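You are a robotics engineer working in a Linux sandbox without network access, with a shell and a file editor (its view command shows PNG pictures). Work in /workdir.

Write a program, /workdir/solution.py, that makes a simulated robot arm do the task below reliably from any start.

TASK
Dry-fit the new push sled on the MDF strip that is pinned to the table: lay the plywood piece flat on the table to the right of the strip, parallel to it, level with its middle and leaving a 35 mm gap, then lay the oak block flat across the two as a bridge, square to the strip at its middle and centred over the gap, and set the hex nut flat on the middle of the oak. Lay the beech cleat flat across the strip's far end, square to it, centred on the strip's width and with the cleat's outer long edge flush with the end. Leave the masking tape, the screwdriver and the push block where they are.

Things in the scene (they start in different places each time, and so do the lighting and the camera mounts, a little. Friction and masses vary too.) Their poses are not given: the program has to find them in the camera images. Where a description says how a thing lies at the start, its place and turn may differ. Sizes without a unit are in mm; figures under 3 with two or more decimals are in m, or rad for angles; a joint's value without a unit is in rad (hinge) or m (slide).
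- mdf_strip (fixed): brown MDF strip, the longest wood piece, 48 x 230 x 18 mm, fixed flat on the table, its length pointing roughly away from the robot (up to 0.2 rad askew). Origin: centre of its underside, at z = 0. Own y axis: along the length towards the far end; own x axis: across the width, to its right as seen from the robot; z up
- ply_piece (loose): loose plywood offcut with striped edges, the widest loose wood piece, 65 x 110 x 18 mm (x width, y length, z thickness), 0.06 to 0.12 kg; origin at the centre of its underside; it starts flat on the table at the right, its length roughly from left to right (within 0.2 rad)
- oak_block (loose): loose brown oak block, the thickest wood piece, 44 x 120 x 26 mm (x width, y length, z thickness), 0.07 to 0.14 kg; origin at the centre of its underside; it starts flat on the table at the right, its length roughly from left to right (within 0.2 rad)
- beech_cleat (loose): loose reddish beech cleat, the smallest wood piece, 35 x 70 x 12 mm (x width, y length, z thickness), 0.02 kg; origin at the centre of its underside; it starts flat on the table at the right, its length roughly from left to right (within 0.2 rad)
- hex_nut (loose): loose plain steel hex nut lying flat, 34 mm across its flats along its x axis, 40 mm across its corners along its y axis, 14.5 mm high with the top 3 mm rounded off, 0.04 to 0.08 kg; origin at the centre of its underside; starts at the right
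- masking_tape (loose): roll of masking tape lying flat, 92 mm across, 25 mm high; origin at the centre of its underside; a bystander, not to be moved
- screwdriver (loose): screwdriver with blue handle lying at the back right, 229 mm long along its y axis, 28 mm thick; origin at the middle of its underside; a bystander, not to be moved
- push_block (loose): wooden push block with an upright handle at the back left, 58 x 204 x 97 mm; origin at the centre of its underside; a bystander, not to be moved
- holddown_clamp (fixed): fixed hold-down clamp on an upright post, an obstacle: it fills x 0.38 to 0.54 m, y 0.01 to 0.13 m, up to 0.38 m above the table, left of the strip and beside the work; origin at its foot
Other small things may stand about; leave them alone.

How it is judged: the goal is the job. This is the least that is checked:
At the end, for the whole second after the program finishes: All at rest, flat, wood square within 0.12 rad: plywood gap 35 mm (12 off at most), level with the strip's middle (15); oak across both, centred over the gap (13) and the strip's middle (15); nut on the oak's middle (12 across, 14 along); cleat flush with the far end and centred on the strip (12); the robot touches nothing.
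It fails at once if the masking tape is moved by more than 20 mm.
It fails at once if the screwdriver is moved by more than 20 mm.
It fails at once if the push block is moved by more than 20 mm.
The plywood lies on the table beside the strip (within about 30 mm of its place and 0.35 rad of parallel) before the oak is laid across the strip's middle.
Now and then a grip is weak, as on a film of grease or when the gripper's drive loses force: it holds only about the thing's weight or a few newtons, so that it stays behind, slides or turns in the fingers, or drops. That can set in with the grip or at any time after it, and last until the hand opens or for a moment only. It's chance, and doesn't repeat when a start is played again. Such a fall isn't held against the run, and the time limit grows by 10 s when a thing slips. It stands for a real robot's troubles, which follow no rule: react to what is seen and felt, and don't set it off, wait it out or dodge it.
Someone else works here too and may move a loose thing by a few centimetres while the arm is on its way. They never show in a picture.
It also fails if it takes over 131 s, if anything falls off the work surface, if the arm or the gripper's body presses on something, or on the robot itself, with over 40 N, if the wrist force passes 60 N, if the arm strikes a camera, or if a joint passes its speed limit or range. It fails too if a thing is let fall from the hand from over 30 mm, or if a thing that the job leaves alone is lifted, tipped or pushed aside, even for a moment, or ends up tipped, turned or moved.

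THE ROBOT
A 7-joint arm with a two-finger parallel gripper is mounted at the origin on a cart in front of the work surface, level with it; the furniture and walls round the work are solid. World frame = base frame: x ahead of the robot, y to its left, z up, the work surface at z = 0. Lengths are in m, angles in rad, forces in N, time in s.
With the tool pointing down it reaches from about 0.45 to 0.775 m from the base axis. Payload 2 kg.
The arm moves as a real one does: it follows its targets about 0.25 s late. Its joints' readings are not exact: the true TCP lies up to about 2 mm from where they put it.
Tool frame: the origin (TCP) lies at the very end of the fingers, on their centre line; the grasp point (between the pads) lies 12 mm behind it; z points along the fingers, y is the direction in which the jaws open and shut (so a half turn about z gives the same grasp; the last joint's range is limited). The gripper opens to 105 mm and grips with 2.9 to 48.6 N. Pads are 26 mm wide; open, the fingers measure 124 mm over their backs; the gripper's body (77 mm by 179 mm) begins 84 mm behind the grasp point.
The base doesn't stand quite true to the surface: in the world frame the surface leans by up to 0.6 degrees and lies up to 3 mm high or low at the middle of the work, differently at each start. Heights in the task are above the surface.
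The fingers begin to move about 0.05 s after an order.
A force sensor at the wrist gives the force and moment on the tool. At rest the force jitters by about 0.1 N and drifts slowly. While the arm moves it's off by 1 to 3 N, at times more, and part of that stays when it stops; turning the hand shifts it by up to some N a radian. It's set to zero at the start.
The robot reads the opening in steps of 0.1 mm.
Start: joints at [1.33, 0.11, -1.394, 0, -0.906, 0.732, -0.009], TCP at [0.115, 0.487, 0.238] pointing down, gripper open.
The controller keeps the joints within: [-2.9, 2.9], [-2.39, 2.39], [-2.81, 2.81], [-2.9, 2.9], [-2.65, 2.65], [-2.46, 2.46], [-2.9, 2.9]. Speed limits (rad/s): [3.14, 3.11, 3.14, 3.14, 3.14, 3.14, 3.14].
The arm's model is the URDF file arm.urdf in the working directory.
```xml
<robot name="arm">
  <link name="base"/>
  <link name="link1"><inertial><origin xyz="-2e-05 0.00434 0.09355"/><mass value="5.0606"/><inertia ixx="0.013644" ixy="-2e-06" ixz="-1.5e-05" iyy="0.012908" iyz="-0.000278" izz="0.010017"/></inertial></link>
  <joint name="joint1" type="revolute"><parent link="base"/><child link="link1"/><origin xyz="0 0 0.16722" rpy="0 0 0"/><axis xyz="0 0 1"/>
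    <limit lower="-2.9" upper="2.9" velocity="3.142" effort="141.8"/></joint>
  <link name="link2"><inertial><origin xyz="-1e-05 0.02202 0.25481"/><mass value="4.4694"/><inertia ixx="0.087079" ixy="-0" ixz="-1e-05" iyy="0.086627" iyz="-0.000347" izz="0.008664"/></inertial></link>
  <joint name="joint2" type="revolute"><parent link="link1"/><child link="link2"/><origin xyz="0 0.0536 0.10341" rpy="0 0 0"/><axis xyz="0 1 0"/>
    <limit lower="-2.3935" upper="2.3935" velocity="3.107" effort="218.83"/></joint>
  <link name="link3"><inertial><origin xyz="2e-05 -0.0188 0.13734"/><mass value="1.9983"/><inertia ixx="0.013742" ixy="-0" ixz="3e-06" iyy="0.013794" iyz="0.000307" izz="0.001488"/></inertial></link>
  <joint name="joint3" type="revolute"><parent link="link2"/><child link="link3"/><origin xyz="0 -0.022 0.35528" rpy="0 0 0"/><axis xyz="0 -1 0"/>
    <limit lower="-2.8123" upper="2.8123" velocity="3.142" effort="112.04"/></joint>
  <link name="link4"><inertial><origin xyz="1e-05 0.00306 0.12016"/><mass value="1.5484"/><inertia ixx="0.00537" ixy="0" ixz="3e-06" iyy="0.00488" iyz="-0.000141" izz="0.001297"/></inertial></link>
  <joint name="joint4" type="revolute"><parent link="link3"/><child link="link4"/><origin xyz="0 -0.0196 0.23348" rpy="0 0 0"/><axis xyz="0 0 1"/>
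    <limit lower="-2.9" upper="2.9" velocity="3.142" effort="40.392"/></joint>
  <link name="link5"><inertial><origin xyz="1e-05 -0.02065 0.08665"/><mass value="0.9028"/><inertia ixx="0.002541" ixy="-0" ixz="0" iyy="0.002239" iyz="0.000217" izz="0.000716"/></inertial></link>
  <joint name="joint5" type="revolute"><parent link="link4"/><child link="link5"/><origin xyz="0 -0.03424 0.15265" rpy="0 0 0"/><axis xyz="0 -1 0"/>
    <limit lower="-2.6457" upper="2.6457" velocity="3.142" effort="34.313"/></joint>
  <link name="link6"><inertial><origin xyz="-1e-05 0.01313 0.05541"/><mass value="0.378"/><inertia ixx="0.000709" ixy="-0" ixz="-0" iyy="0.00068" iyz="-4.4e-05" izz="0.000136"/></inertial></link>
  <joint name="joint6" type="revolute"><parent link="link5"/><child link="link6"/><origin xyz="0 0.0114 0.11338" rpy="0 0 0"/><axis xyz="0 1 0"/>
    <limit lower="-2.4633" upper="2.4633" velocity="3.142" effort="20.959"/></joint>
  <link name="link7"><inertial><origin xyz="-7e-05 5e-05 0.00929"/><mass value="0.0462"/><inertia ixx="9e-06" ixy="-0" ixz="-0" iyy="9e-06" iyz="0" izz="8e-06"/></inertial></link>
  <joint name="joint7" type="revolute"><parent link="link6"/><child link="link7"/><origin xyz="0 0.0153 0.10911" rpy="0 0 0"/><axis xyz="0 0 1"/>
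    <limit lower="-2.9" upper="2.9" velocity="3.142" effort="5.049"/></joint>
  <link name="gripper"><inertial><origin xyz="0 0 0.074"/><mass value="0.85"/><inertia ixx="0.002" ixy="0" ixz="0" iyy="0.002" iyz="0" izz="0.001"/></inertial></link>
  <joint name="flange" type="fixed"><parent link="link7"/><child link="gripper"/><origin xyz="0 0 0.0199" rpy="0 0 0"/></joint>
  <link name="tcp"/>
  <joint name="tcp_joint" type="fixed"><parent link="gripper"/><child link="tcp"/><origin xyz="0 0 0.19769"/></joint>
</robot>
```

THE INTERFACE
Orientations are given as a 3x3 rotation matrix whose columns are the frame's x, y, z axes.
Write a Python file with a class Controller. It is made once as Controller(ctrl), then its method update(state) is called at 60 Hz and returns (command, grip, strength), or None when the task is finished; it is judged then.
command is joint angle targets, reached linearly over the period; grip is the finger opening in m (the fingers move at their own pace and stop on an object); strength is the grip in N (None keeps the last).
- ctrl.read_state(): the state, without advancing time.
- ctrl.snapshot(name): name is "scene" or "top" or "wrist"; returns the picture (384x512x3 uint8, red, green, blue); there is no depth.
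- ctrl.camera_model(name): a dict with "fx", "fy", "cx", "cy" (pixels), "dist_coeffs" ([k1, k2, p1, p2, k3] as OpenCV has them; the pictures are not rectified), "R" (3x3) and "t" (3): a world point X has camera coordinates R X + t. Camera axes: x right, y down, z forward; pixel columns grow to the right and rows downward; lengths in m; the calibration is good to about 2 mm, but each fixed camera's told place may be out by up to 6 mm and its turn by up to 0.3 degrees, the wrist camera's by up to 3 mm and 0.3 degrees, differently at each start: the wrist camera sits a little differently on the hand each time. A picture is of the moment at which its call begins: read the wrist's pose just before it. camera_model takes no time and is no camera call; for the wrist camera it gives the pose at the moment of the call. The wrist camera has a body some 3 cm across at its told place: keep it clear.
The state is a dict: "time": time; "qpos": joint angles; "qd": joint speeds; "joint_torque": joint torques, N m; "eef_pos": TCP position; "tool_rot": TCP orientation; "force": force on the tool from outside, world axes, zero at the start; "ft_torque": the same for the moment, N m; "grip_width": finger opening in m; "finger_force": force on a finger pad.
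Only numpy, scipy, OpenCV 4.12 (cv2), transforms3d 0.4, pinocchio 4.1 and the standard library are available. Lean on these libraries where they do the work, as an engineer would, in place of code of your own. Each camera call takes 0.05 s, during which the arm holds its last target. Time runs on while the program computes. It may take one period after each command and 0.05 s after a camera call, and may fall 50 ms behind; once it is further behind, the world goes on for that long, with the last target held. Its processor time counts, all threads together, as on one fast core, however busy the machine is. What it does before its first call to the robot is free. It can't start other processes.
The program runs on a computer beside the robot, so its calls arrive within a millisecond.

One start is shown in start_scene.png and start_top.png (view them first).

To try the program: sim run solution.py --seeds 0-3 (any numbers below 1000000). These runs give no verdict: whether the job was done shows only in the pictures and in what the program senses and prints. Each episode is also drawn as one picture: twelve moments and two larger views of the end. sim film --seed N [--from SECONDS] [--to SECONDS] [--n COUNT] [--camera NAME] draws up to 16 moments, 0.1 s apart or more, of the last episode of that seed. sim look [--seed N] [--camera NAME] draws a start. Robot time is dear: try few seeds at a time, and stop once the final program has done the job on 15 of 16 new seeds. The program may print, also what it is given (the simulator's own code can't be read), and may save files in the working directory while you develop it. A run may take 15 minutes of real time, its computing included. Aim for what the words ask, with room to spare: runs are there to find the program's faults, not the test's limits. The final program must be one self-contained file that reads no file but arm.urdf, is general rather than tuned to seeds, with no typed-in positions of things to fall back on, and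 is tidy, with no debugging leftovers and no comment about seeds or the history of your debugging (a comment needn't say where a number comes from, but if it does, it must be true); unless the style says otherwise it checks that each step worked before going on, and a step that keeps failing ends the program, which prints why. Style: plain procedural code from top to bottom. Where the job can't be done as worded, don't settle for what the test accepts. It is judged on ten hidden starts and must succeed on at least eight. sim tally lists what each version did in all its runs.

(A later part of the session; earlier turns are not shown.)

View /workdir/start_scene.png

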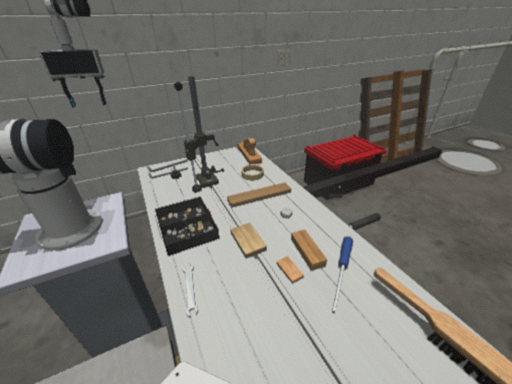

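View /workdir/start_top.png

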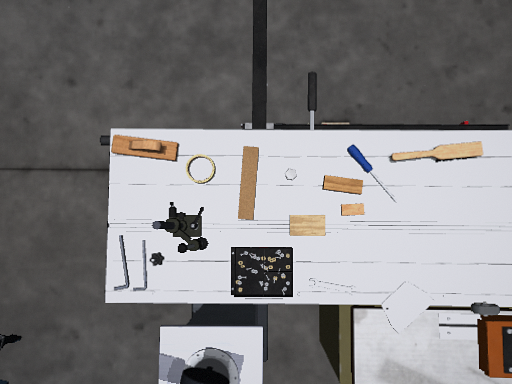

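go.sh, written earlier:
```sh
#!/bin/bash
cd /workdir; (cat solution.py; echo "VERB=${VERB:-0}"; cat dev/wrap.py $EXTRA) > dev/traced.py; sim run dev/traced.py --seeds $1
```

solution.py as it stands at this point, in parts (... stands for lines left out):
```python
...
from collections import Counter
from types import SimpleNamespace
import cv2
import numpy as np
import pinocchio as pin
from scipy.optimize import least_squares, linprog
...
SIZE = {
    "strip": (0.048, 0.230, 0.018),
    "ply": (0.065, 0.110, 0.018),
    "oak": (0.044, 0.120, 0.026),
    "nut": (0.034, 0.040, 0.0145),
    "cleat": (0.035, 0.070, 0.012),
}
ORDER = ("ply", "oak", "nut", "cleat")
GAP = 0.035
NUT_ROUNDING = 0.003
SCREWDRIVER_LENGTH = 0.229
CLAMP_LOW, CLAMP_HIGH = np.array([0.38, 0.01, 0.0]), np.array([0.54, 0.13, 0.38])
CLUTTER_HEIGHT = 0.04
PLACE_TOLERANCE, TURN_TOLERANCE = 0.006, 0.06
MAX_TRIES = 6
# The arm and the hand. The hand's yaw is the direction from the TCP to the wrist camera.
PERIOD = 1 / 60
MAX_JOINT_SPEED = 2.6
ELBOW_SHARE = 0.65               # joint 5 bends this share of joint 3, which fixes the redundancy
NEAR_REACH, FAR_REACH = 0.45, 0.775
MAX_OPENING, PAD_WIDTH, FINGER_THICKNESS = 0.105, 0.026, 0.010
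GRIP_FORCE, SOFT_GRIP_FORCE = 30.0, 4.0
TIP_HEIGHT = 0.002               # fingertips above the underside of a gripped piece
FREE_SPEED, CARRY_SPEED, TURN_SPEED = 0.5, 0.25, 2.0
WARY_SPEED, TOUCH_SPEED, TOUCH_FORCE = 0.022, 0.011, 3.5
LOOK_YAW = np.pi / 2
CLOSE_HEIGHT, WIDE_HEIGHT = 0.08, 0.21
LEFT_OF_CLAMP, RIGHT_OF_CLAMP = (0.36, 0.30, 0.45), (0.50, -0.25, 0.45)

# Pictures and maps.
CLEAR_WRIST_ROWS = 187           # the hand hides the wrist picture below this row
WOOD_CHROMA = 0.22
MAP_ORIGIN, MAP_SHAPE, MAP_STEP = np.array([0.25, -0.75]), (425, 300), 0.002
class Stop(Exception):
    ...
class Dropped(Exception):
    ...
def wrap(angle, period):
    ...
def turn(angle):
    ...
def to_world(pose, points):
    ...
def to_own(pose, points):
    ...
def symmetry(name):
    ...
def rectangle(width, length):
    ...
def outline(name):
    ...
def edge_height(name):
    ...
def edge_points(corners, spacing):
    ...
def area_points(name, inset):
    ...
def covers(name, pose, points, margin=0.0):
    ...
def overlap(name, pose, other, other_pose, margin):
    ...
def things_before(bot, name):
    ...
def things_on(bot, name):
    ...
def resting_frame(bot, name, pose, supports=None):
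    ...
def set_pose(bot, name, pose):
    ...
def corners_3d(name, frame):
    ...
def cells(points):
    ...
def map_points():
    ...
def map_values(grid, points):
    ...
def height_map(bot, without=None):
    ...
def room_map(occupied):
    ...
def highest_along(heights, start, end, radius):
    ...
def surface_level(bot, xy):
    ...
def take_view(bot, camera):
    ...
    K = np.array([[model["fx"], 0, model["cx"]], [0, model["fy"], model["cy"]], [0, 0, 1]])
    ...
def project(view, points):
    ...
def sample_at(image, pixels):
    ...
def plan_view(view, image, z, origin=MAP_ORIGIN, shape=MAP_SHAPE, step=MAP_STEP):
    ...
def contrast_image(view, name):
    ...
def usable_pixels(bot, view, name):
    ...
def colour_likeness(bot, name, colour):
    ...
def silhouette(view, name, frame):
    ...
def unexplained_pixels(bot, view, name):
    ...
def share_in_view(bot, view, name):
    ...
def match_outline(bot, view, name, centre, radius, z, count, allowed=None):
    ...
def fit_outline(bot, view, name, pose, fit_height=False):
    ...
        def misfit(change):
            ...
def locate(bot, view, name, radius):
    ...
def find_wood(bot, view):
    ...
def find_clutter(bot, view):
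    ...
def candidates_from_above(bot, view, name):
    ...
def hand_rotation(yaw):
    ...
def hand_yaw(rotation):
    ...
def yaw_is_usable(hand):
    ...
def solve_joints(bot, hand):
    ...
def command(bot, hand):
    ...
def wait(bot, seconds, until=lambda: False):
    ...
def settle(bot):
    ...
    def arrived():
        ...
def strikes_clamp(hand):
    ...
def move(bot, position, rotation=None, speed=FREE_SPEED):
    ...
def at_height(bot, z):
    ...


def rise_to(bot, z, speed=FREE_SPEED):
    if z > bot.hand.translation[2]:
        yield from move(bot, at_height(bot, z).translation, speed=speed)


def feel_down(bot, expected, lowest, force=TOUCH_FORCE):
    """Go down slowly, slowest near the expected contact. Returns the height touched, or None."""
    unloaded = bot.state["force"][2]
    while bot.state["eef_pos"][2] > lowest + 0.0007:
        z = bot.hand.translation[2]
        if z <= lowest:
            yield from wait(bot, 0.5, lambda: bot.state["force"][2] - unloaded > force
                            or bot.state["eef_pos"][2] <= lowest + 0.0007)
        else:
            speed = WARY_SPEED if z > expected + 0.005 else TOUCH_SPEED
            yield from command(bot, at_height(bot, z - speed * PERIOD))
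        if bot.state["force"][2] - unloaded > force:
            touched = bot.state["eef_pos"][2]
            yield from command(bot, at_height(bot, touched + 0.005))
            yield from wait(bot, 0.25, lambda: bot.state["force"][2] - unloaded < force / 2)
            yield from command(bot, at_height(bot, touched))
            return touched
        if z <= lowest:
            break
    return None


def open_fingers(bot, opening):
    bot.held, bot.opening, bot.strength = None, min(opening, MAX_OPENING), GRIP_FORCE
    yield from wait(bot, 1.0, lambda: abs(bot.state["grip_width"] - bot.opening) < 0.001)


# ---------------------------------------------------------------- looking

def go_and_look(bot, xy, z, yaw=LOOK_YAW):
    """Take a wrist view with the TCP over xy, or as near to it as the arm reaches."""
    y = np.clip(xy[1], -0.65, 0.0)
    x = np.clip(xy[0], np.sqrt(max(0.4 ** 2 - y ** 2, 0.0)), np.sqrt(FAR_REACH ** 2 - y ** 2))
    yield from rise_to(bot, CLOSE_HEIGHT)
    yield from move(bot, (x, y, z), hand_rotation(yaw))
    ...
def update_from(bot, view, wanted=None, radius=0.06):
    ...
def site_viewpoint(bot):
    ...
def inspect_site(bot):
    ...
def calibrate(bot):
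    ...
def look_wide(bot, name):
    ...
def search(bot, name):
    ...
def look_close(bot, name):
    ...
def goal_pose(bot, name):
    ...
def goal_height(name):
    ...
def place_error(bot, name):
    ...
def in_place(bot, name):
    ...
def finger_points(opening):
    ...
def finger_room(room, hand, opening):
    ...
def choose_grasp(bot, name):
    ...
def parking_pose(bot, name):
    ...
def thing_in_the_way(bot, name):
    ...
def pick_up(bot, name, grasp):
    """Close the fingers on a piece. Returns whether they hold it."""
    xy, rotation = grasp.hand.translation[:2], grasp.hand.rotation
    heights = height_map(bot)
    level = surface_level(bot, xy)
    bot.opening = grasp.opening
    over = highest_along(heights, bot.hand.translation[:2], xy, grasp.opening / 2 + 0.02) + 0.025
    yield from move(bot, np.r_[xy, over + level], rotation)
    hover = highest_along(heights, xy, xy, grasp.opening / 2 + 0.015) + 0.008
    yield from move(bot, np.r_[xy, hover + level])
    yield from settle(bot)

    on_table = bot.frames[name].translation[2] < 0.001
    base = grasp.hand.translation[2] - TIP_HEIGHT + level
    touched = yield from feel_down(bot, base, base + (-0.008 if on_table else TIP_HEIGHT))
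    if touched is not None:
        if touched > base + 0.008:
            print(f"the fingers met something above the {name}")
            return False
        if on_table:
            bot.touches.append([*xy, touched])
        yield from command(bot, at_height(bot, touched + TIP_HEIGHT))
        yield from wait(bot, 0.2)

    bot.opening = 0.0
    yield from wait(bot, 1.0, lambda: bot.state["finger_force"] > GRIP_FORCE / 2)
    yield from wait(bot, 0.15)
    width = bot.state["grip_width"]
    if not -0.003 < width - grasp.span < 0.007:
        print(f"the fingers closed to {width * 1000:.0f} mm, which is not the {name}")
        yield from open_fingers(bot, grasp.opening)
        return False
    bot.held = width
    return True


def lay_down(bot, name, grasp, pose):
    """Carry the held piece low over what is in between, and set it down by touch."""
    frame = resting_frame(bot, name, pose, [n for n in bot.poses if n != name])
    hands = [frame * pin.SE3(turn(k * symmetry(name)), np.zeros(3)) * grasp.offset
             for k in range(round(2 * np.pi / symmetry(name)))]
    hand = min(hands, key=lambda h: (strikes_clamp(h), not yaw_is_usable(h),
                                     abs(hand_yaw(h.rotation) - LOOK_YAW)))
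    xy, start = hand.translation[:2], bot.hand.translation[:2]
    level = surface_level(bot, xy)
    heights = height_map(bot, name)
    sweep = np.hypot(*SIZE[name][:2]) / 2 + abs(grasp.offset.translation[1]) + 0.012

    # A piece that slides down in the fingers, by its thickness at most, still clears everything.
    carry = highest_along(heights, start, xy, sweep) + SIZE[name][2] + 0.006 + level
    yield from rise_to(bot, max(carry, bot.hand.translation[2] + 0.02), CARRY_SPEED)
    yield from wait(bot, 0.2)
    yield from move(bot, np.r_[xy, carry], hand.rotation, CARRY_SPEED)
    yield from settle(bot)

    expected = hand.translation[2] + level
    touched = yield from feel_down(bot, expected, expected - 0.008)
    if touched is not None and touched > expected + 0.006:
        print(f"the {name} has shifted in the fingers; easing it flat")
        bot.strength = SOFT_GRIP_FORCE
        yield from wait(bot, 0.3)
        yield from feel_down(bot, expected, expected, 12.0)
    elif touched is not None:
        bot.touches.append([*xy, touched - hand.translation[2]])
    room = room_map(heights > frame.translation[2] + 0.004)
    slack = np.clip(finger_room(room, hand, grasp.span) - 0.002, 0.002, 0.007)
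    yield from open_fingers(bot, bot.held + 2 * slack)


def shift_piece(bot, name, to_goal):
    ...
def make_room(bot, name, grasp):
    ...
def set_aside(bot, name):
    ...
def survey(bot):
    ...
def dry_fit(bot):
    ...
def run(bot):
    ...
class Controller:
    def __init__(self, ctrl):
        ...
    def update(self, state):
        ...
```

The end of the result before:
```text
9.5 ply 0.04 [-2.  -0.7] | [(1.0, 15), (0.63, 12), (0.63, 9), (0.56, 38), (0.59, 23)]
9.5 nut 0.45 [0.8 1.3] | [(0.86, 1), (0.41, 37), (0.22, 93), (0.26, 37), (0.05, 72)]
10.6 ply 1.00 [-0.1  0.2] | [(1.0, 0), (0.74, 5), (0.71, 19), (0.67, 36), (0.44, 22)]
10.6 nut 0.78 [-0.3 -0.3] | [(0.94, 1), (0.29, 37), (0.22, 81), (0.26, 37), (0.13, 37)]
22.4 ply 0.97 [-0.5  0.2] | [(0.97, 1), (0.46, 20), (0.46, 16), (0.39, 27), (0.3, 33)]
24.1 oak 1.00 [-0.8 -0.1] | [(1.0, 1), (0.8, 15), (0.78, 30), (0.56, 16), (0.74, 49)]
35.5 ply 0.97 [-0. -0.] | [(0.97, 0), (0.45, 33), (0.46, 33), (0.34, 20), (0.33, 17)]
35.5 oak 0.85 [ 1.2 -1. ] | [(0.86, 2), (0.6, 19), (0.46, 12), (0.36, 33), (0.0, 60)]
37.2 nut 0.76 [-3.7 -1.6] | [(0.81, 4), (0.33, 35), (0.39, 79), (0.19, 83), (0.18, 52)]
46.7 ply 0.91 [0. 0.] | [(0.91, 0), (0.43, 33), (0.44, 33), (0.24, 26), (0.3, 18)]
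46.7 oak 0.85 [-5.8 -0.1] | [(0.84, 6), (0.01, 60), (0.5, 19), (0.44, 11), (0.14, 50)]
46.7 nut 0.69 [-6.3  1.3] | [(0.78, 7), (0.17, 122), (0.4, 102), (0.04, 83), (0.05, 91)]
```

```bash
cd /workdir; python3 -c "
import pickle,numpy as np
np.set_printoptions(precision=1,suppress=True,linewidth=200)
R,T=pickle.load(open('dev/rec/5709_457.pkl','rb'))
T[:,1:7]*=1e3;T[:,10]*=1e3
for a,b in((40.1,41.3),(44.4,45.6)):
  print(T[(T[:,0]>a)&(T[:,0]<b)][::2])
"; sim film --seed 8 --from 44 --to 46 --n 8 --camera wrist
```

```text
[[  40.1  618.7 -236.8   -1.7  618.7 -236.8    3.3    0.9    0.1   10.3   52.     5.1]
 [  40.1  618.7 -236.8   -1.7  618.7 -236.8    3.3    0.8    0.     9.9   52.     4.9]
 [  40.2  618.7 -236.8   -1.7  618.7 -236.8    3.3    0.9    0.     9.9   52.     4.9]
 [  40.2  618.7 -236.8   -1.7  618.7 -236.8    3.3    1.    -0.1   10.    52.     4.9]
 [  40.2  618.7 -236.8   -1.7  618.7 -236.8    3.3    1.    -0.     9.9   52.     4.9]
 [  40.3  618.7 -236.8   -1.7  618.7 -236.8   -1.7    1.    -0.1    9.8   52.     4.9]
 [  40.3  618.7 -236.8   -1.7  618.7 -236.8    0.3    2.1   -0.3    8.9   52.     4.5]
 [  40.3  618.7 -236.8   -1.7  618.7 -236.8    0.3    2.2   -0.5    8.9   52.     4.5]
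 [  40.4  618.7 -236.8   -1.7  618.7 -236.8    0.3    2.    -0.5    9.    52.     4.4]
 [  40.4  618.7 -236.8   -1.7  618.7 -236.8    0.3    2.2   -0.4    8.8   52.     4.4]
 [  40.4  618.7 -236.8   -1.7  618.7 -236.8    0.3    2.2   -0.6    8.8   52.     4.4]
 [  40.5  618.7 -236.8   -1.7  618.7 -236.8    0.3    2.1   -0.5    9.    52.     4.4]
 [  40.5  618.7 -236.8   -1.7  618.7 -236.8    0.3    2.1   -0.5    9.1   52.     4.4]
 [  40.5  618.7 -236.8   -1.7  618.7 -236.8    0.3    2.1   -0.5    8.9   52.     4.4]
 [  40.6  618.4 -236.8   -1.7  618.7 -236.8    0.3   -3.6   -3.6   10.1   51.3    5.2]
 [  40.6  617.3 -236.7   -1.8  618.7 -236.8    0.3   -7.3   -9.4   11.    48.2    5.6]
 [  40.6  616.7 -236.2   -1.8  618.7 -236.8    0.3   -4.    -2.3   10.8   43.8    5.1]
 [  40.7  616.7 -236.1   -1.8  618.7 -236.8    0.3   -4.1   -0.8   11.5   38.7    5.6]
 [  40.7  616.7 -236.2   -1.8  618.7 -236.8    0.3   -5.    -1.6   14.4   34.1   31.1]
 [  40.7  616.7 -236.1   -1.8  618.7 -236.8    0.3   -4.1   -1.4   11.8   34.1   31.4]
 [  40.8  616.7 -236.1   -1.8  618.7 -236.8    0.3   -4.1   -1.5   12.2   34.1   31.5]
 [  40.8  616.7 -236.1   -1.8  618.7 -236.8    0.3   -4.1   -1.3   12.    34.1   31.5]
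 [  40.8  616.7 -236.1   -1.8  618.7 -236.8    0.3   -4.1   -1.4   12.1   34.1   31.5]
 [  40.9  616.7 -236.1   -1.8  618.7 -236.8    0.5   -4.1   -1.3   12.    34.1   31.5]
 [  40.9  616.7 -236.2   -1.8  618.7 -236.8    1.5   -4.1   -1.3   12.    34.1   31.5]
 [  40.9  616.7 -236.1   -1.8  618.7 -236.8    3.9   -4.1   -1.4   12.1   34.1   31.5]
 [  41.   616.7 -236.1   -1.8  618.7 -236.8    7.7   -4.2   -1.4   12.    34.1   31.5]
 [  41.   616.7 -236.1   -1.8  618.7 -236.8   13.1   -4.1   -1.5   12.1   34.1   31.5]
 [  41.   616.7 -236.1   -1.8  618.7 -236.8   19.6   -4.    -1.5   12.    34.1   31.5]
 [  41.1  616.6 -236.1   -1.8  618.7 -236.8   26.9   -1.2   -2.7    6.2   34.1   30.9]
 [  41.1  616.5 -235.9   -1.6  618.7 -236.8   34.5    0.7   -0.6   -1.5   33.9   30. ]
 [  41.1  615.6 -235.7   -0.6  618.7 -236.8   41.8    0.7   -0.8   -1.8   33.9   30. ]
 [  41.2  614.3 -235.1    1.3  618.7 -236.8   48.3    1.     0.3   -2.4   33.9   30. ]
 [  41.2  613.1 -234.6    4.5  618.7 -236.8   53.6    0.3    0.4   -1.8   33.9   30. ]
 [  41.2  612.4 -234.4    8.7  618.7 -236.8   57.5    0.7    0.3   -2.1   33.9   30. ]
 [  41.3  612.4 -234.4   14.1  618.7 -236.8   59.9    0.1    0.3   -2.9   33.9   30. ]]
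[[  44.4  575.4  -88.1   42.3  575.3  -88.1   47.3    0.3    0.3    6.7   33.9   33.6]
 [  44.4  575.4  -88.1   42.3  575.3  -88.1   47.3    0.3    0.3   10.9   33.9   34.4]
 [  44.5  575.4  -88.1   42.3  575.3  -88.1   47.3    0.2    0.3   10.5   33.9   34.4]
 [  44.5  575.4  -88.1   42.3  575.3  -88.1   47.3    0.2    0.2   10.6   33.9   34.4]
 [  44.5  575.4  -88.1   42.3  575.3  -88.1   47.3    0.2    0.3   10.5   33.9   34.4]
 [  44.6  575.4  -88.1   42.3  575.3  -88.1   47.3    0.3    0.2   10.6   33.9   34.4]
 [  44.6  575.4  -88.1   42.3  575.3  -88.1   47.3    0.3    0.2   10.7   33.9   34.4]
 [  44.6  575.4  -88.1   42.3  575.3  -88.1   47.3    0.7    0.2   10.3   33.9   34.3]
 [  44.7  575.3  -88.1   42.3  575.3  -88.1   42.3    1.8   -0.3    9.6   33.9   34. ]
 [  44.7  575.3  -88.1   42.3  575.3  -88.1   42.3    2.5   -0.4    9.3   33.9   33.9]
 [  44.7  575.3  -88.1   42.3  575.3  -88.1   42.3    2.8   -0.6    9.2   33.9   33.8]
 [  44.8  575.3  -88.1   42.3  575.3  -88.1   42.3    3.     0.1    9.2   35.9    4.5]
 [  44.8  575.2  -88.1   42.3  575.3  -88.1   42.3    2.    -0.1    9.    39.9    4.3]
 [  44.8  575.2  -88.1   42.3  575.3  -88.1   42.3    1.4   -0.     7.3   43.9    3.6]
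 [  44.9  575.1  -88.1   42.2  575.3  -88.1   42.3    1.4   -0.3    5.8   46.     2.8]
 [  44.9  575.1  -88.1   42.2  575.3  -88.1   42.3    1.5   -0.3    4.9   47.     2.3]
 [  44.9  575.1  -88.1   42.2  575.3  -88.1   42.5    1.5   -0.2    4.3   47.6    2. ]
 [  45.   575.1  -88.1   42.2  575.3  -88.1   43.7    1.6   -0.5    4.1   47.8    1.8]
 [  45.   575.1  -88.1   42.2  575.3  -88.1   46.2    1.5   -0.4    4.    48.     1.8]
 [  45.   575.1  -88.1   42.2  575.3  -88.1   50.2    1.5   -0.4    3.9   48.     1.7]
 [  45.1  575.1  -88.1   42.2  575.3  -88.1   55.4    1.6   -0.2    3.9   48.     1.7]
 [  45.1  575.1  -88.1   42.2  575.3  -88.1   61.2    1.6   -0.3    3.9   48.1    1.7]
 [  45.1  575.1  -88.1   42.2  575.3  -88.1   66.9    2.1   -0.5    3.4   48.1    1.6]
 [  45.2  574.2  -87.9   42.4  575.3  -88.1   72.1    1.5    0.4   -0.1   48.1    0. ]
 [  45.2  572.5  -87.7   43.3  575.3  -88.1   76.1    1.1    0.1   -0.6   48.1    0. ]
 [  45.2  570.9  -87.4   45.   575.3  -88.1   78.7    0.7   -0.9   -0.4   48.1    0. ]
 [  45.3  569.5  -87.2   47.7  575.3  -88.1   79.8    1.    -1.1   -1.6   48.1    0. ]
 [  45.3  568.8  -87.1   51.2  575.3  -88.1   80.    -0.1   -0.2   -1.    48.1    0. ]
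 [  45.3  569.4  -87.1   55.5  575.3  -88.2   80.1    0.9    0.1   -1.3   48.1    0. ]
 [  45.4  570.6  -87.3   60.   575.3  -88.6   80.6    0.3    0.4   -0.5   48.1    0. ]
 [  45.4  572.1  -87.6   64.3  575.3  -89.7   81.9   -0.1    0.7    0.8   48.1    0. ]
 [  45.4  573.2  -87.8   68.1  575.2  -91.5   84.1    0.7    0.7    0.6   48.1    0. ]
 [  45.5  574.1  -87.9   71.1  575.1  -94.3   87.5    0.4   -0.     0.1   48.1    0. ]
 [  45.5  574.5  -88.    73.5  574.9  -98.2   92.1    0.6   -0.7    0.6   48.1    0. ]
 [  45.5  574.6  -88.    75.6  574.7 -102.9   97.9    0.8   -0.4   -0.4   48.1    0. ]
 [  45.6  574.6  -88.    77.4  574.5 -108.6  104.8    1.6    0.1   -0.3   48.1    0. ]]
picture: /workdir/pics/part_0_8.png
```

```bash
cd /workdir; cat > dev/p3.py <<'E'
exec(open('dev/p1.py').read().replace('class Controller','class B'))
np.set_printoptions(linewidth=250)
class Controller(B):
    def run(s):
        st=s.c.read_state(); s.q=st['qpos'].copy(); s.p=st['eef_pos'].copy(); s.a=1.339; s.w=.05
        yield from s.move([.36,.3,.45],1.3,1.2)
        yield from s.move([.5,-.25,.45],1.3,1.5)
        yield from s.move([.58,-.16,.1],1.57,1.5)
        for v,step in ((.015,0),(.03,0),(.06,0),(.015,.008),(.03,.005)):
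            yield from s.move([.58,-.16,.008],1.57,.8); yield from s.wait(.6)
            f0=s.c.read_state()['force'][2]; out=[]
            while s.p[2]>-.02:
                s.p=s.p-[0,0,.011/60]; s.q=ik(s.p,s.a,s.q); yield s.q,s.w,20
                st=s.c.read_state()
                if st['force'][2]-f0>3: break
            s.p[2]=st['eef_pos'][2]+step
            for i in range(66):
                s.p[2]=min(s.p[2]+v/60,.03); s.q=ik(s.p,s.a,s.q)
                yield s.q,s.w,20
                st=s.c.read_state(); out.append((s.p[2]*1e3,st['eef_pos'][2]*1e3,(st['eef_pos'][0]-.58)*1e3,st['force'][2]-f0))
            print(v,step); print(np.array(out)[::3].round(1).T)
E
sim run dev/p3.py --seeds 8
```

```text
seed 8: ran (23.58 s)
  peaks (forces smoothed over 0.04 s; joint_speed as a share of its limit): {'wrist_N': 12.13, 'joint_speed': 0.47}
  printed:
    0.015 0
    [[-1.3 -0.5  0.2  1.   1.7  2.5  3.2  4.   4.7  5.5  6.2  7.   7.7  8.5  9.2 10.  10.7 11.5 12.2 13.  13.7 14.5]
     [-1.6 -1.6 -1.6 -1.6 -1.6 -1.6 -1.6 -1.6 -1.6 -1.6 -1.5 -1.5 -1.   0.1  1.5  3.   4.4  5.6  6.6  7.5  8.3  9. ]
     [ 0.1  0.1  0.1  0.1  0.1  0.1  0.1  0.1  0.1  0.1  0.  -1.  -1.8 -2.  -2.1 -2.1 -2.1 -2.2 -2.3 -2.4 -2.6 -2.8]
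     [11.8 11.6 11.8 12.  11.9 12.  12.1 12.  11.   9.9  1.6 -1.2 -0.8 -0.9 -0.2  0.7  0.9  0.4 -0.4  0.   0.2  0.2]]
    0.03 0
    [[-1.   0.5  2.   3.5  5.   6.5  8.   9.5 11.  12.5 14.  15.5 17.  18.5 20.  21.5 23.  24.5 26.  27.5 29.  30. ]
     [-1.6 -1.6 -1.6 -1.6 -1.6 -1.6 -1.5 -1.5 -1.   0.2  2.   4.2  6.3  8.2 10.  11.7 13.5 15.5 17.5 19.4 21.2 22.9]
     [ 0.2  0.2  0.2  0.2  0.2  0.2  0.2 -0.2 -1.4 -2.1 -2.4 -2.6 -2.8 -3.  -3.3 -3.7 -3.6 -2.8 -2.  -1.4 -1.1 -0.9]
     [11.  11.3 12.  12.1 12.1 12.2  9.7 -0.1 -0.5 -0.2 -0.3 -0.5 -0.1  0.2 -0.5 -0.8 -0.5 -0.1  0.1  0.5 -0.3 -0.4]]
    0.06 0
    [[-0.5  2.5  5.5  8.5 11.5 14.5 17.5 20.5 23.5 26.5 29.5 30.  30.  30.  30.  30.  30.  30.  30.  30.  30.  30. ]
     [-1.6 -1.6 -1.6 -1.6 -1.6 -1.5 -0.6  1.3  4.2  7.5 10.9 14.4 18.1 21.5 24.3 26.2 27.4 28.1 28.5 28.8 29.  29.2]
     [-0.1 -0.1 -0.1 -0.1 -0.1 -0.4 -1.7 -2.8 -3.5 -4.  -4.6 -4.8 -4.  -2.7 -1.7 -1.1 -0.9 -0.8 -0.7 -0.7 -0.6 -0.5]
     [11.9 11.2 11.2 11.3 11.3 -0.3 -0.6 -0.1 -0.7 -0.8 -0.3 -0.4 -0.1 -0.5  0.1 -0.3 -0.8 -0.6 -0.7 -0.4 -0.4 -0.2]]
    0.015 0.008
    [[ 6.7  7.5  8.2  9.   9.7 10.5 11.2 12.  12.7 13.5 14.2 15.  15.7 16.5 17.2 18.  18.7 19.5 20.2 21.  21.7 22.5]
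     [-1.6 -1.6 -1.6 -1.5 -1.4 -0.8  0.5  2.2  4.1  5.8  7.2  8.5  9.5 10.4 11.6 12.8 14.  15.1 16.1 17.  17.8 18.6]
     [ 0.1  0.1  0.1  0.1 -0.3 -1.5 -2.2 -2.5 -2.6 -2.7 -2.8 -2.9 -3.1 -3.2 -3.  -2.2 -1.5 -1.  -0.8 -0.6 -0.4 -0.3]
     [12.1 11.3 11.4 10.4 -0.5 -0.8 -0.5  0.1 -0.2  0.2 -0.  -0.2  0.1 -0.3 -0.2 -0.4 -0.1 -0.3  0.1  0.2  0.1 -0.2]]
    0.03 0.005
    [[ 4.   5.5  7.   8.5 10.  11.5 13.  14.5 16.  17.5 19.  20.5 22.  23.5 25.  26.5 28.  29.5 30.  30.  30.  30. ]
     [-1.6 -1.6 -1.6 -1.6 -1.5 -1.2 -0.2  1.6  3.8  6.   8.1 10.  11.8 13.8 15.9 17.9 19.9 21.6 23.3 24.9 26.3 27.5]
     [-0.1 -0.1 -0.1 -0.1 -0.1 -1.1 -2.2 -2.7 -3.  -3.2 -3.4 -3.7 -3.9 -3.6 -2.8 -2.  -1.4 -1.1 -0.9 -0.7 -0.5 -0.3]
     [11.8 11.1 11.2 11.2  3.5 -0.5 -0.9 -0.1 -0.6 -0.4 -0.3 -0.5 -0.2 -0.2 -0.1 -0.  -0.2 -0.7 -0.4 -0.1  0.1  0.1]]
seed 8 drawn, picture: /workdir/pics/film_6_8.png
1 run
```

```bash
cd /workdir; python3 - <<'E'
s=open('solution.py').read()
def rep(a,b):
    global s
    assert s.count(a)==1,a
    s=s.replace(a,b)
a=s.index("def feel_down"); b=s.index("# ---------------------------------------------------------------- looking")
s=s[:a]+'''def feel_down(bot, expected, lowest, force=TOUCH_FORCE):
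    """Go down slowly, slowest near the expected contact. Returns the height touched, or None."""
    unloaded, arriving = bot.state["force"][2], 0.0
    while bot.state["eef_pos"][2] > lowest + 0.0007 and arriving < 0.6:
        z = bot.hand.translation[2]
        speed = WARY_SPEED if z > expected + 0.005 else TOUCH_SPEED
        arriving += PERIOD * (z <= lowest)
        yield from command(bot, at_height(bot, max(z - speed * PERIOD, lowest)))
        if bot.state["force"][2] - unloaded > force:
            touched = bot.state["eef_pos"][2]
            yield from command(bot, at_height(bot, touched + 0.002))
            return touched
    return None


def back_off(bot, z):
    """Come up a few millimetres to z. The joints stick on reversing, so overshoot the target."""
    yield from command(bot, at_height(bot, z + 0.006))
    yield from wait(bot, 0.8, lambda: bot.state["eef_pos"][2] > z - 0.0015)
    yield from command(bot, at_height(bot, z))


def let_go(bot, name, opening):
    """Open the fingers and draw them up past the piece, slowly so that they do not swerve."""
    bot.held, bot.opening, bot.strength = None, min(opening, MAX_OPENING), GRIP_FORCE
    yield from wait(bot, 1.0, lambda: abs(bot.state["grip_width"] - bot.opening) < 0.002)
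    yield from rise_to(bot, bot.hand.translation[2] + SIZE[name][2] + 0.006, LIFT_SPEED)


'''+s[b:]
rep("TIP_HEIGHT = 0.002 ","TIP_HEIGHT = 0.003 ")
rep("FREE_SPEED, CARRY_SPEED, TURN_SPEED = 0.5, 0.25, 2.0","FREE_SPEED, CARRY_SPEED, LIFT_SPEED, TURN_SPEED = 0.5, 0.25, 0.07, 2.0")
rep("""        yield from command(bot, at_height(bot, touched + TIP_HEIGHT))
        yield from wait(bot, 0.2)
""","""        yield from back_off(bot, touched + TIP_HEIGHT)
""")
rep("""            print(f"the fingers met something above the {name}")
""","""            print(f"the fingers met something above the {name}")
            yield from let_go(bot, name, grasp.opening)
""")
rep("yield from open_fingers(bot, grasp.opening)","yield from let_go(bot, name, grasp.opening)")
rep("0.002, 0.007)\n    yield from open_fingers(bot, bot.held + 2 * slack)","0.002, 0.011)\n    yield from let_go(bot, name, bot.held + 2 * slack)")
rep("finger_room(room, hand, grasp.span) - 0.002","finger_room(room, hand, grasp.span) / 2")
rep("bot.hand.translation[2] + 0.02), CARRY_SPEED)","bot.hand.translation[2] + 0.02), 1.5 * LIFT_SPEED)")
open('solution.py','w').write(s)
E
VERB=1 dev/go.sh 8; dev/go.sh 0,13,20
```

```text
seed 8: ran (66.03 s, 2.03 s of it while the program computed)
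  peaks (forces smoothed over 0.04 s; joint_speed as a share of its limit): {'wrist_N': 14.43, 'joint_speed': 0.69}; upsets: ['ply_piece was moved 16 mm at 8.6 s']
  printed:
    7.6 strip ok=True q=[0.98] p=[ 0.5704 -0.0479 -1.4925] d=[0.6 0.8] z=0.000 cpu=0.01
    cal [-0.0012 -0.0002 -0.004 ] [0.0011 0.003  0.    ] [ 0.5709 -0.0457 -1.4925]
    9.5 ply ok=True q=[0.04, 1.0, 0.99, 0.63] p=[ 0.473  -0.2714  3.0581] d=[ 8.3 12.9] z=0.000 cpu=0.16
    9.5 nut ok=True q=[0.4, 0.74, 0.69, 0.58] p=[ 0.6224 -0.2356  0.2053] d=[0.7 0.9] z=0.000 cpu=0.08
    10.6 ply ok=True q=[1.0] p=[ 0.4729 -0.2712  3.0576] d=[-0.1  0.2] z=0.000 cpu=0.01
    10.6 nut ok=True q=[0.8, 0.91, 0.75, 0.79] p=[ 0.6227 -0.2351  0.2065] d=[0.4 0.5] z=0.000 cpu=0.08
    13.8 feel exp=0.0000 got=-0.0008896676770061736
    10.6-14.4 pick ply True free=0.0090 w=0.0648
    19.3 feel exp=0.0021 got=0.002631980079933805
    22.6 ply ok=True q=[0.97] p=[ 0.5772 -0.1368 -1.4942] d=[-0.9  0.2] z=0.000 cpu=0.01
    24.2 oak ok=True q=[1.0] p=[ 0.5743 -0.3644 -0.0813] d=[-0.8 -0.1] z=0.000 cpu=0.01
    27.7 feel exp=-0.0007 got=-0.0013953799111515904
    24.2-28.4 pick oak True free=0.0090 w=0.0439
    33.6 feel exp=0.0206 got=0.02068892989906175
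    36.4 ply ok=True q=[0.97] p=[ 0.5771 -0.1368 -1.4954] d=[-0. -0.] z=0.000 cpu=0.01
    36.4 oak ok=True q=[0.85] p=[ 0.5754 -0.0883  0.0784] d=[ 1.3 -1.3] z=0.018 cpu=0.02
    37.9 nut ok=True q=[0.74, 0.3, 0.74, 0.24] p=[ 0.6188 -0.2369  0.1756] d=[-4.  -1.7] z=0.000 cpu=0.09
    40.9 feel exp=-0.0007 got=-0.0016561499581518643
    37.9-41.6 pick nut True free=0.0090 w=0.0338
    45.8 feel exp=0.0466 got=0.04649711418769592
    48.1 ply ok=True q=[0.97] p=[ 0.5771 -0.1368 -1.4947] d=[-0.  0.] z=0.000 cpu=0.01
    48.1 oak ok=True q=[0.86] p=[ 0.5754 -0.0884  0.0791] d=[ 0. -0.] z=0.018 cpu=0.02
    48.1 nut ok=True q=[0.89] p=[ 0.5763 -0.0865  0.0684] d=[0.8 1.9] z=0.044 cpu=0.01
    50.1 cleat ok=True q=[1.0] p=[ 0.4833 -0.4676 -3.1373] d=[-0.3  0.1] z=0.000 cpu=0.01
    52.9 feel exp=-0.0011 got=-0.0009971319166567072
    50.1-53.6 pick cleat True free=0.0090 w=0.0347
    61.9 feel exp=0.0204 got=0.02016137486997288
    64.5 ply ok=True q=[0.97] p=[ 0.5771 -0.1367 -1.4948] d=[0.  0.1] z=0.000 cpu=0.01
    64.5 oak ok=True q=[0.87] p=[ 0.5754 -0.0884  0.0773] d=[ 0. -0.] z=0.018 cpu=0.02
    64.5 nut ok=True q=[0.97] p=[ 0.5761 -0.0864  0.071 ] d=[-0.2  0.1] z=0.044 cpu=0.01
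    64.5 cleat ok=True q=[0.96] p=[ 0.6701 -0.039   0.0753] d=[ 2.  -0.9] z=0.018 cpu=0.02
    64.6 ply ok=True q=[0.97] p=[ 0.5771 -0.1368 -1.4953] d=[ 0. -0.] z=0.000 cpu=0.01
    64.6 oak ok=True q=[0.88] p=[ 0.5754 -0.0884  0.0764] d=[-0. -0.] z=0.018 cpu=0.02
    64.6 nut ok=True q=[0.87] p=[ 0.5761 -0.0865  0.0879] d=[-0.  -0.1] z=0.044 cpu=0.01
    64.6 cleat ok=True q=[0.94] p=[ 0.6703 -0.039   0.0826] d=[ 0.3 -0. ] z=0.018 cpu=0.02
    ply is in place: off by -0.2 mm across the strip, -0.9 mm along it, -0.003 rad
    oak is in place: off by +1.4 mm across the strip, +1.2 mm along it, -0.002 rad
    nut is in place: off by -1.8 mm across the strip, +0.8 mm along it, +0.000 rad
    cleat is in place: off by +1.1 mm across the strip, +2.2 mm along it, +0.004 rad
    rec 5709_457
seed 8 drawn, picture: /workdir/pics/film_7_8.png
1 run
seed 0: ran (76.74 s, 2.61 s of it while the program computed)
  peaks (forces smoothed over 0.04 s; joint_speed as a share of its limit): {'wrist_N': 14.95, 'joint_speed': 0.66}
  printed:
    cal [-0.0021 -0.0001 -0.0004] [-0.004   0.0009  0.    ] [ 0.5769 -0.1318 -1.7219]
    the nut is in the way
    9.5-13.1 pick nut True free=0.0090 w=0.0339
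    18.4 nut ok=True q=[0.77, 0.79, 0.35, 0.18] p=[ 0.6778 -0.2513  0.0009] d=[ 1.8 -1.3] z=0.000 cpu=0.13
    20.0 nut ok=False q=[0.47, 0.49, 0.42, 0.26] p=[ 0.6778 -0.2513  0.0009] d=[0. 0.] z=0.000 cpu=0.09
    20.0-23.9 pick ply True free=0.0090 w=0.0648
    34.1-38.2 pick oak True free=0.0090 w=0.0439
    48.9 nut ok=True q=[0.71, 0.67, 0.48, 0.29] p=[ 0.6777 -0.2507  0.0172] d=[-0.3 -0.9] z=0.000 cpu=0.09
    48.9-52.7 pick nut True free=0.0090 w=0.0339
    60.8-64.4 pick cleat True free=0.0090 w=0.0347
    ply is in place: off by +0.1 mm across the strip, -1.0 mm along it, +0.001 rad
    oak is in place: off by +1.1 mm across the strip, +1.1 mm along it, +0.006 rad
    nut is in place: off by -1.4 mm across the strip, +0.8 mm along it, +0.000 rad
    cleat is in place: off by +0.8 mm across the strip, +1.7 mm along it, +0.005 rad
    rec 5769_1318
seed 13: ran (64.39 s, 3.17 s of it while the program computed)
  peaks (forces smoothed over 0.04 s; joint_speed as a share of its limit): {'wrist_N': 16.88, 'joint_speed': 0.67}; upsets: ['ply_piece was moved 32 mm at 5.1 s']
  printed:
    cal [ 0.0004  0.0024 -0.0023] [-0.0049 -0.0011  0.    ] [ 0.5544 -0.1501 -1.5299]
    the cleat is in the way
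    9.5-13.2 pick cleat True free=0.0090 w=0.0347
    19.4 cleat ok=True q=[0.75, 0.76, 0.0, 0.0] p=[ 0.6543 -0.1466  0.0415] d=[ 2.5 -0.5] z=0.018 cpu=0.17
    21.0 ply ok=True q=[0.06, 1.0, 0.92, 0.54] p=[ 0.4824 -0.3589  2.93  ] d=[-18.1 -27.5] z=0.000 cpu=0.18
    22.0-25.6 pick ply True free=0.0090 w=0.0648
    34.1 cleat ok=True q=[0.77, 0.76, 0.76, 0.0] p=[ 0.6543 -0.1466  0.0419] d=[ 0. -0.] z=0.018 cpu=0.15
    35.9-39.9 pick oak True free=0.0090 w=0.0439
    48.8 oak ok=True q=[0.78, 0.78, 0.78, 0.59] p=[ 0.5571 -0.1928  0.0392] d=[ 1.1 -1.3] z=0.018 cpu=0.20
    50.9 nut ok=True q=[0.65, 0.45, 0.59, 0.55] p=[ 0.4568 -0.4936  0.0803] d=[ 4.2 -3. ] z=0.000 cpu=0.09
    50.9-54.7 pick nut True free=0.0090 w=0.0338
    62.1 cleat ok=True q=[0.78, 0.78, 0.76, 0.0] p=[ 0.6544 -0.1467  0.0406] d=[0.1 0.1] z=0.018 cpu=0.15
    62.1 oak ok=True q=[0.77, 0.76, 0.76, 0.57] p=[ 0.5571 -0.1929  0.0392] d=[-0.  -0.1] z=0.018 cpu=0.20
    62.6 cleat ok=True q=[0.71, 0.73, 0.0, 0.78] p=[ 0.6544 -0.1464  0.0399] d=[0.  0.2] z=0.018 cpu=0.16
    62.6 oak ok=True q=[0.77, 0.77, 0.78, 0.05] p=[ 0.5571 -0.1928  0.0408] d=[-0.   0.1] z=0.018 cpu=0.20
    ply is in place: off by -0.2 mm across the strip, -0.5 mm along it, +0.000 rad
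    oak is in place: off by +1.3 mm across the strip, +1.0 mm along it, -0.000 rad
    nut is in place: off by -1.5 mm across the strip, +0.8 mm along it, +0.000 rad
    cleat is in place: off by +0.5 mm across the strip, +2.6 mm along it, -0.001 rad
    rec 5544_1501
seed 20: ran (39.78 s, 3.82 s of it while the program computed)
  peaks (forces smoothed over 0.04 s; joint_speed as a share of its limit): {'wrist_N': 13.47, 'joint_speed': 0.67}; upsets: ['ply_piece was moved 26 mm at 5.3 s']
  printed:
    7.7 strip ok=True q=[1.0] p=[ 0.544  -0.0751 -1.5636] d=[1.5 6.4] z=0.000 cpu=0.01
    cal [-0.0013 -0.0001 -0.0026] [0.0016 0.0084 0.    ] [ 0.5441 -0.0731 -1.5644]
    10.1 ply ok=True q=[0.06, 1.0, 0.57, 0.58] p=[ 0.4394 -0.3347  3.0327] d=[-21.5  18. ] z=0.000 cpu=0.18
    10.1 nut ok=False q=[0.19, 0.14, 0.24, 0.3] p=[ 0.2901 -0.3071  0.2094] d=[0. 0.] z=0.000 cpu=0.10
    11.2 nut ok=False q=[0.14, 0.19, 0.14, 0.22] p=[ 0.2901 -0.3071  0.2094] d=[0. 0.] z=0.000 cpu=0.10
    11.2-14.9 pick ply True free=0.0090 w=0.0648
    25.0 nut ok=False q=[0.23, 0.48, 0.24, 0.25] p=[ 0.2901 -0.3071  0.2094] d=[0. 0.] z=0.000 cpu=0.14
    34.2 nut ok=False q=[0.38, 0.48, 0.5, 0.36] p=[ 0.623  -0.2315  0.4189] d=[0. 0.] z=0.000 cpu=0.12
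    35.8 nut ok=False q=[0.22, 0.19, 0.2, 0.19] p=[ 0.7775 -0.1025  0.3142] d=[0. 0.] z=0.000 cpu=0.12
    38.3 nut ok=False q=[0.24, 0.46, 0.31, 0.33] p=[ 0.29   -0.308   0.2094] d=[0. 0.] z=0.000 cpu=0.12
    stopped: the nut cannot be found lying flat
    rec 5441_731
seed 0 drawn, picture: /workdir/pics/film_10_0.png
seed 13 drawn, picture: /workdir/pics/film_10_13.png
seed 20 drawn, picture: /workdir/pics/film_10_20.png
3 run
```

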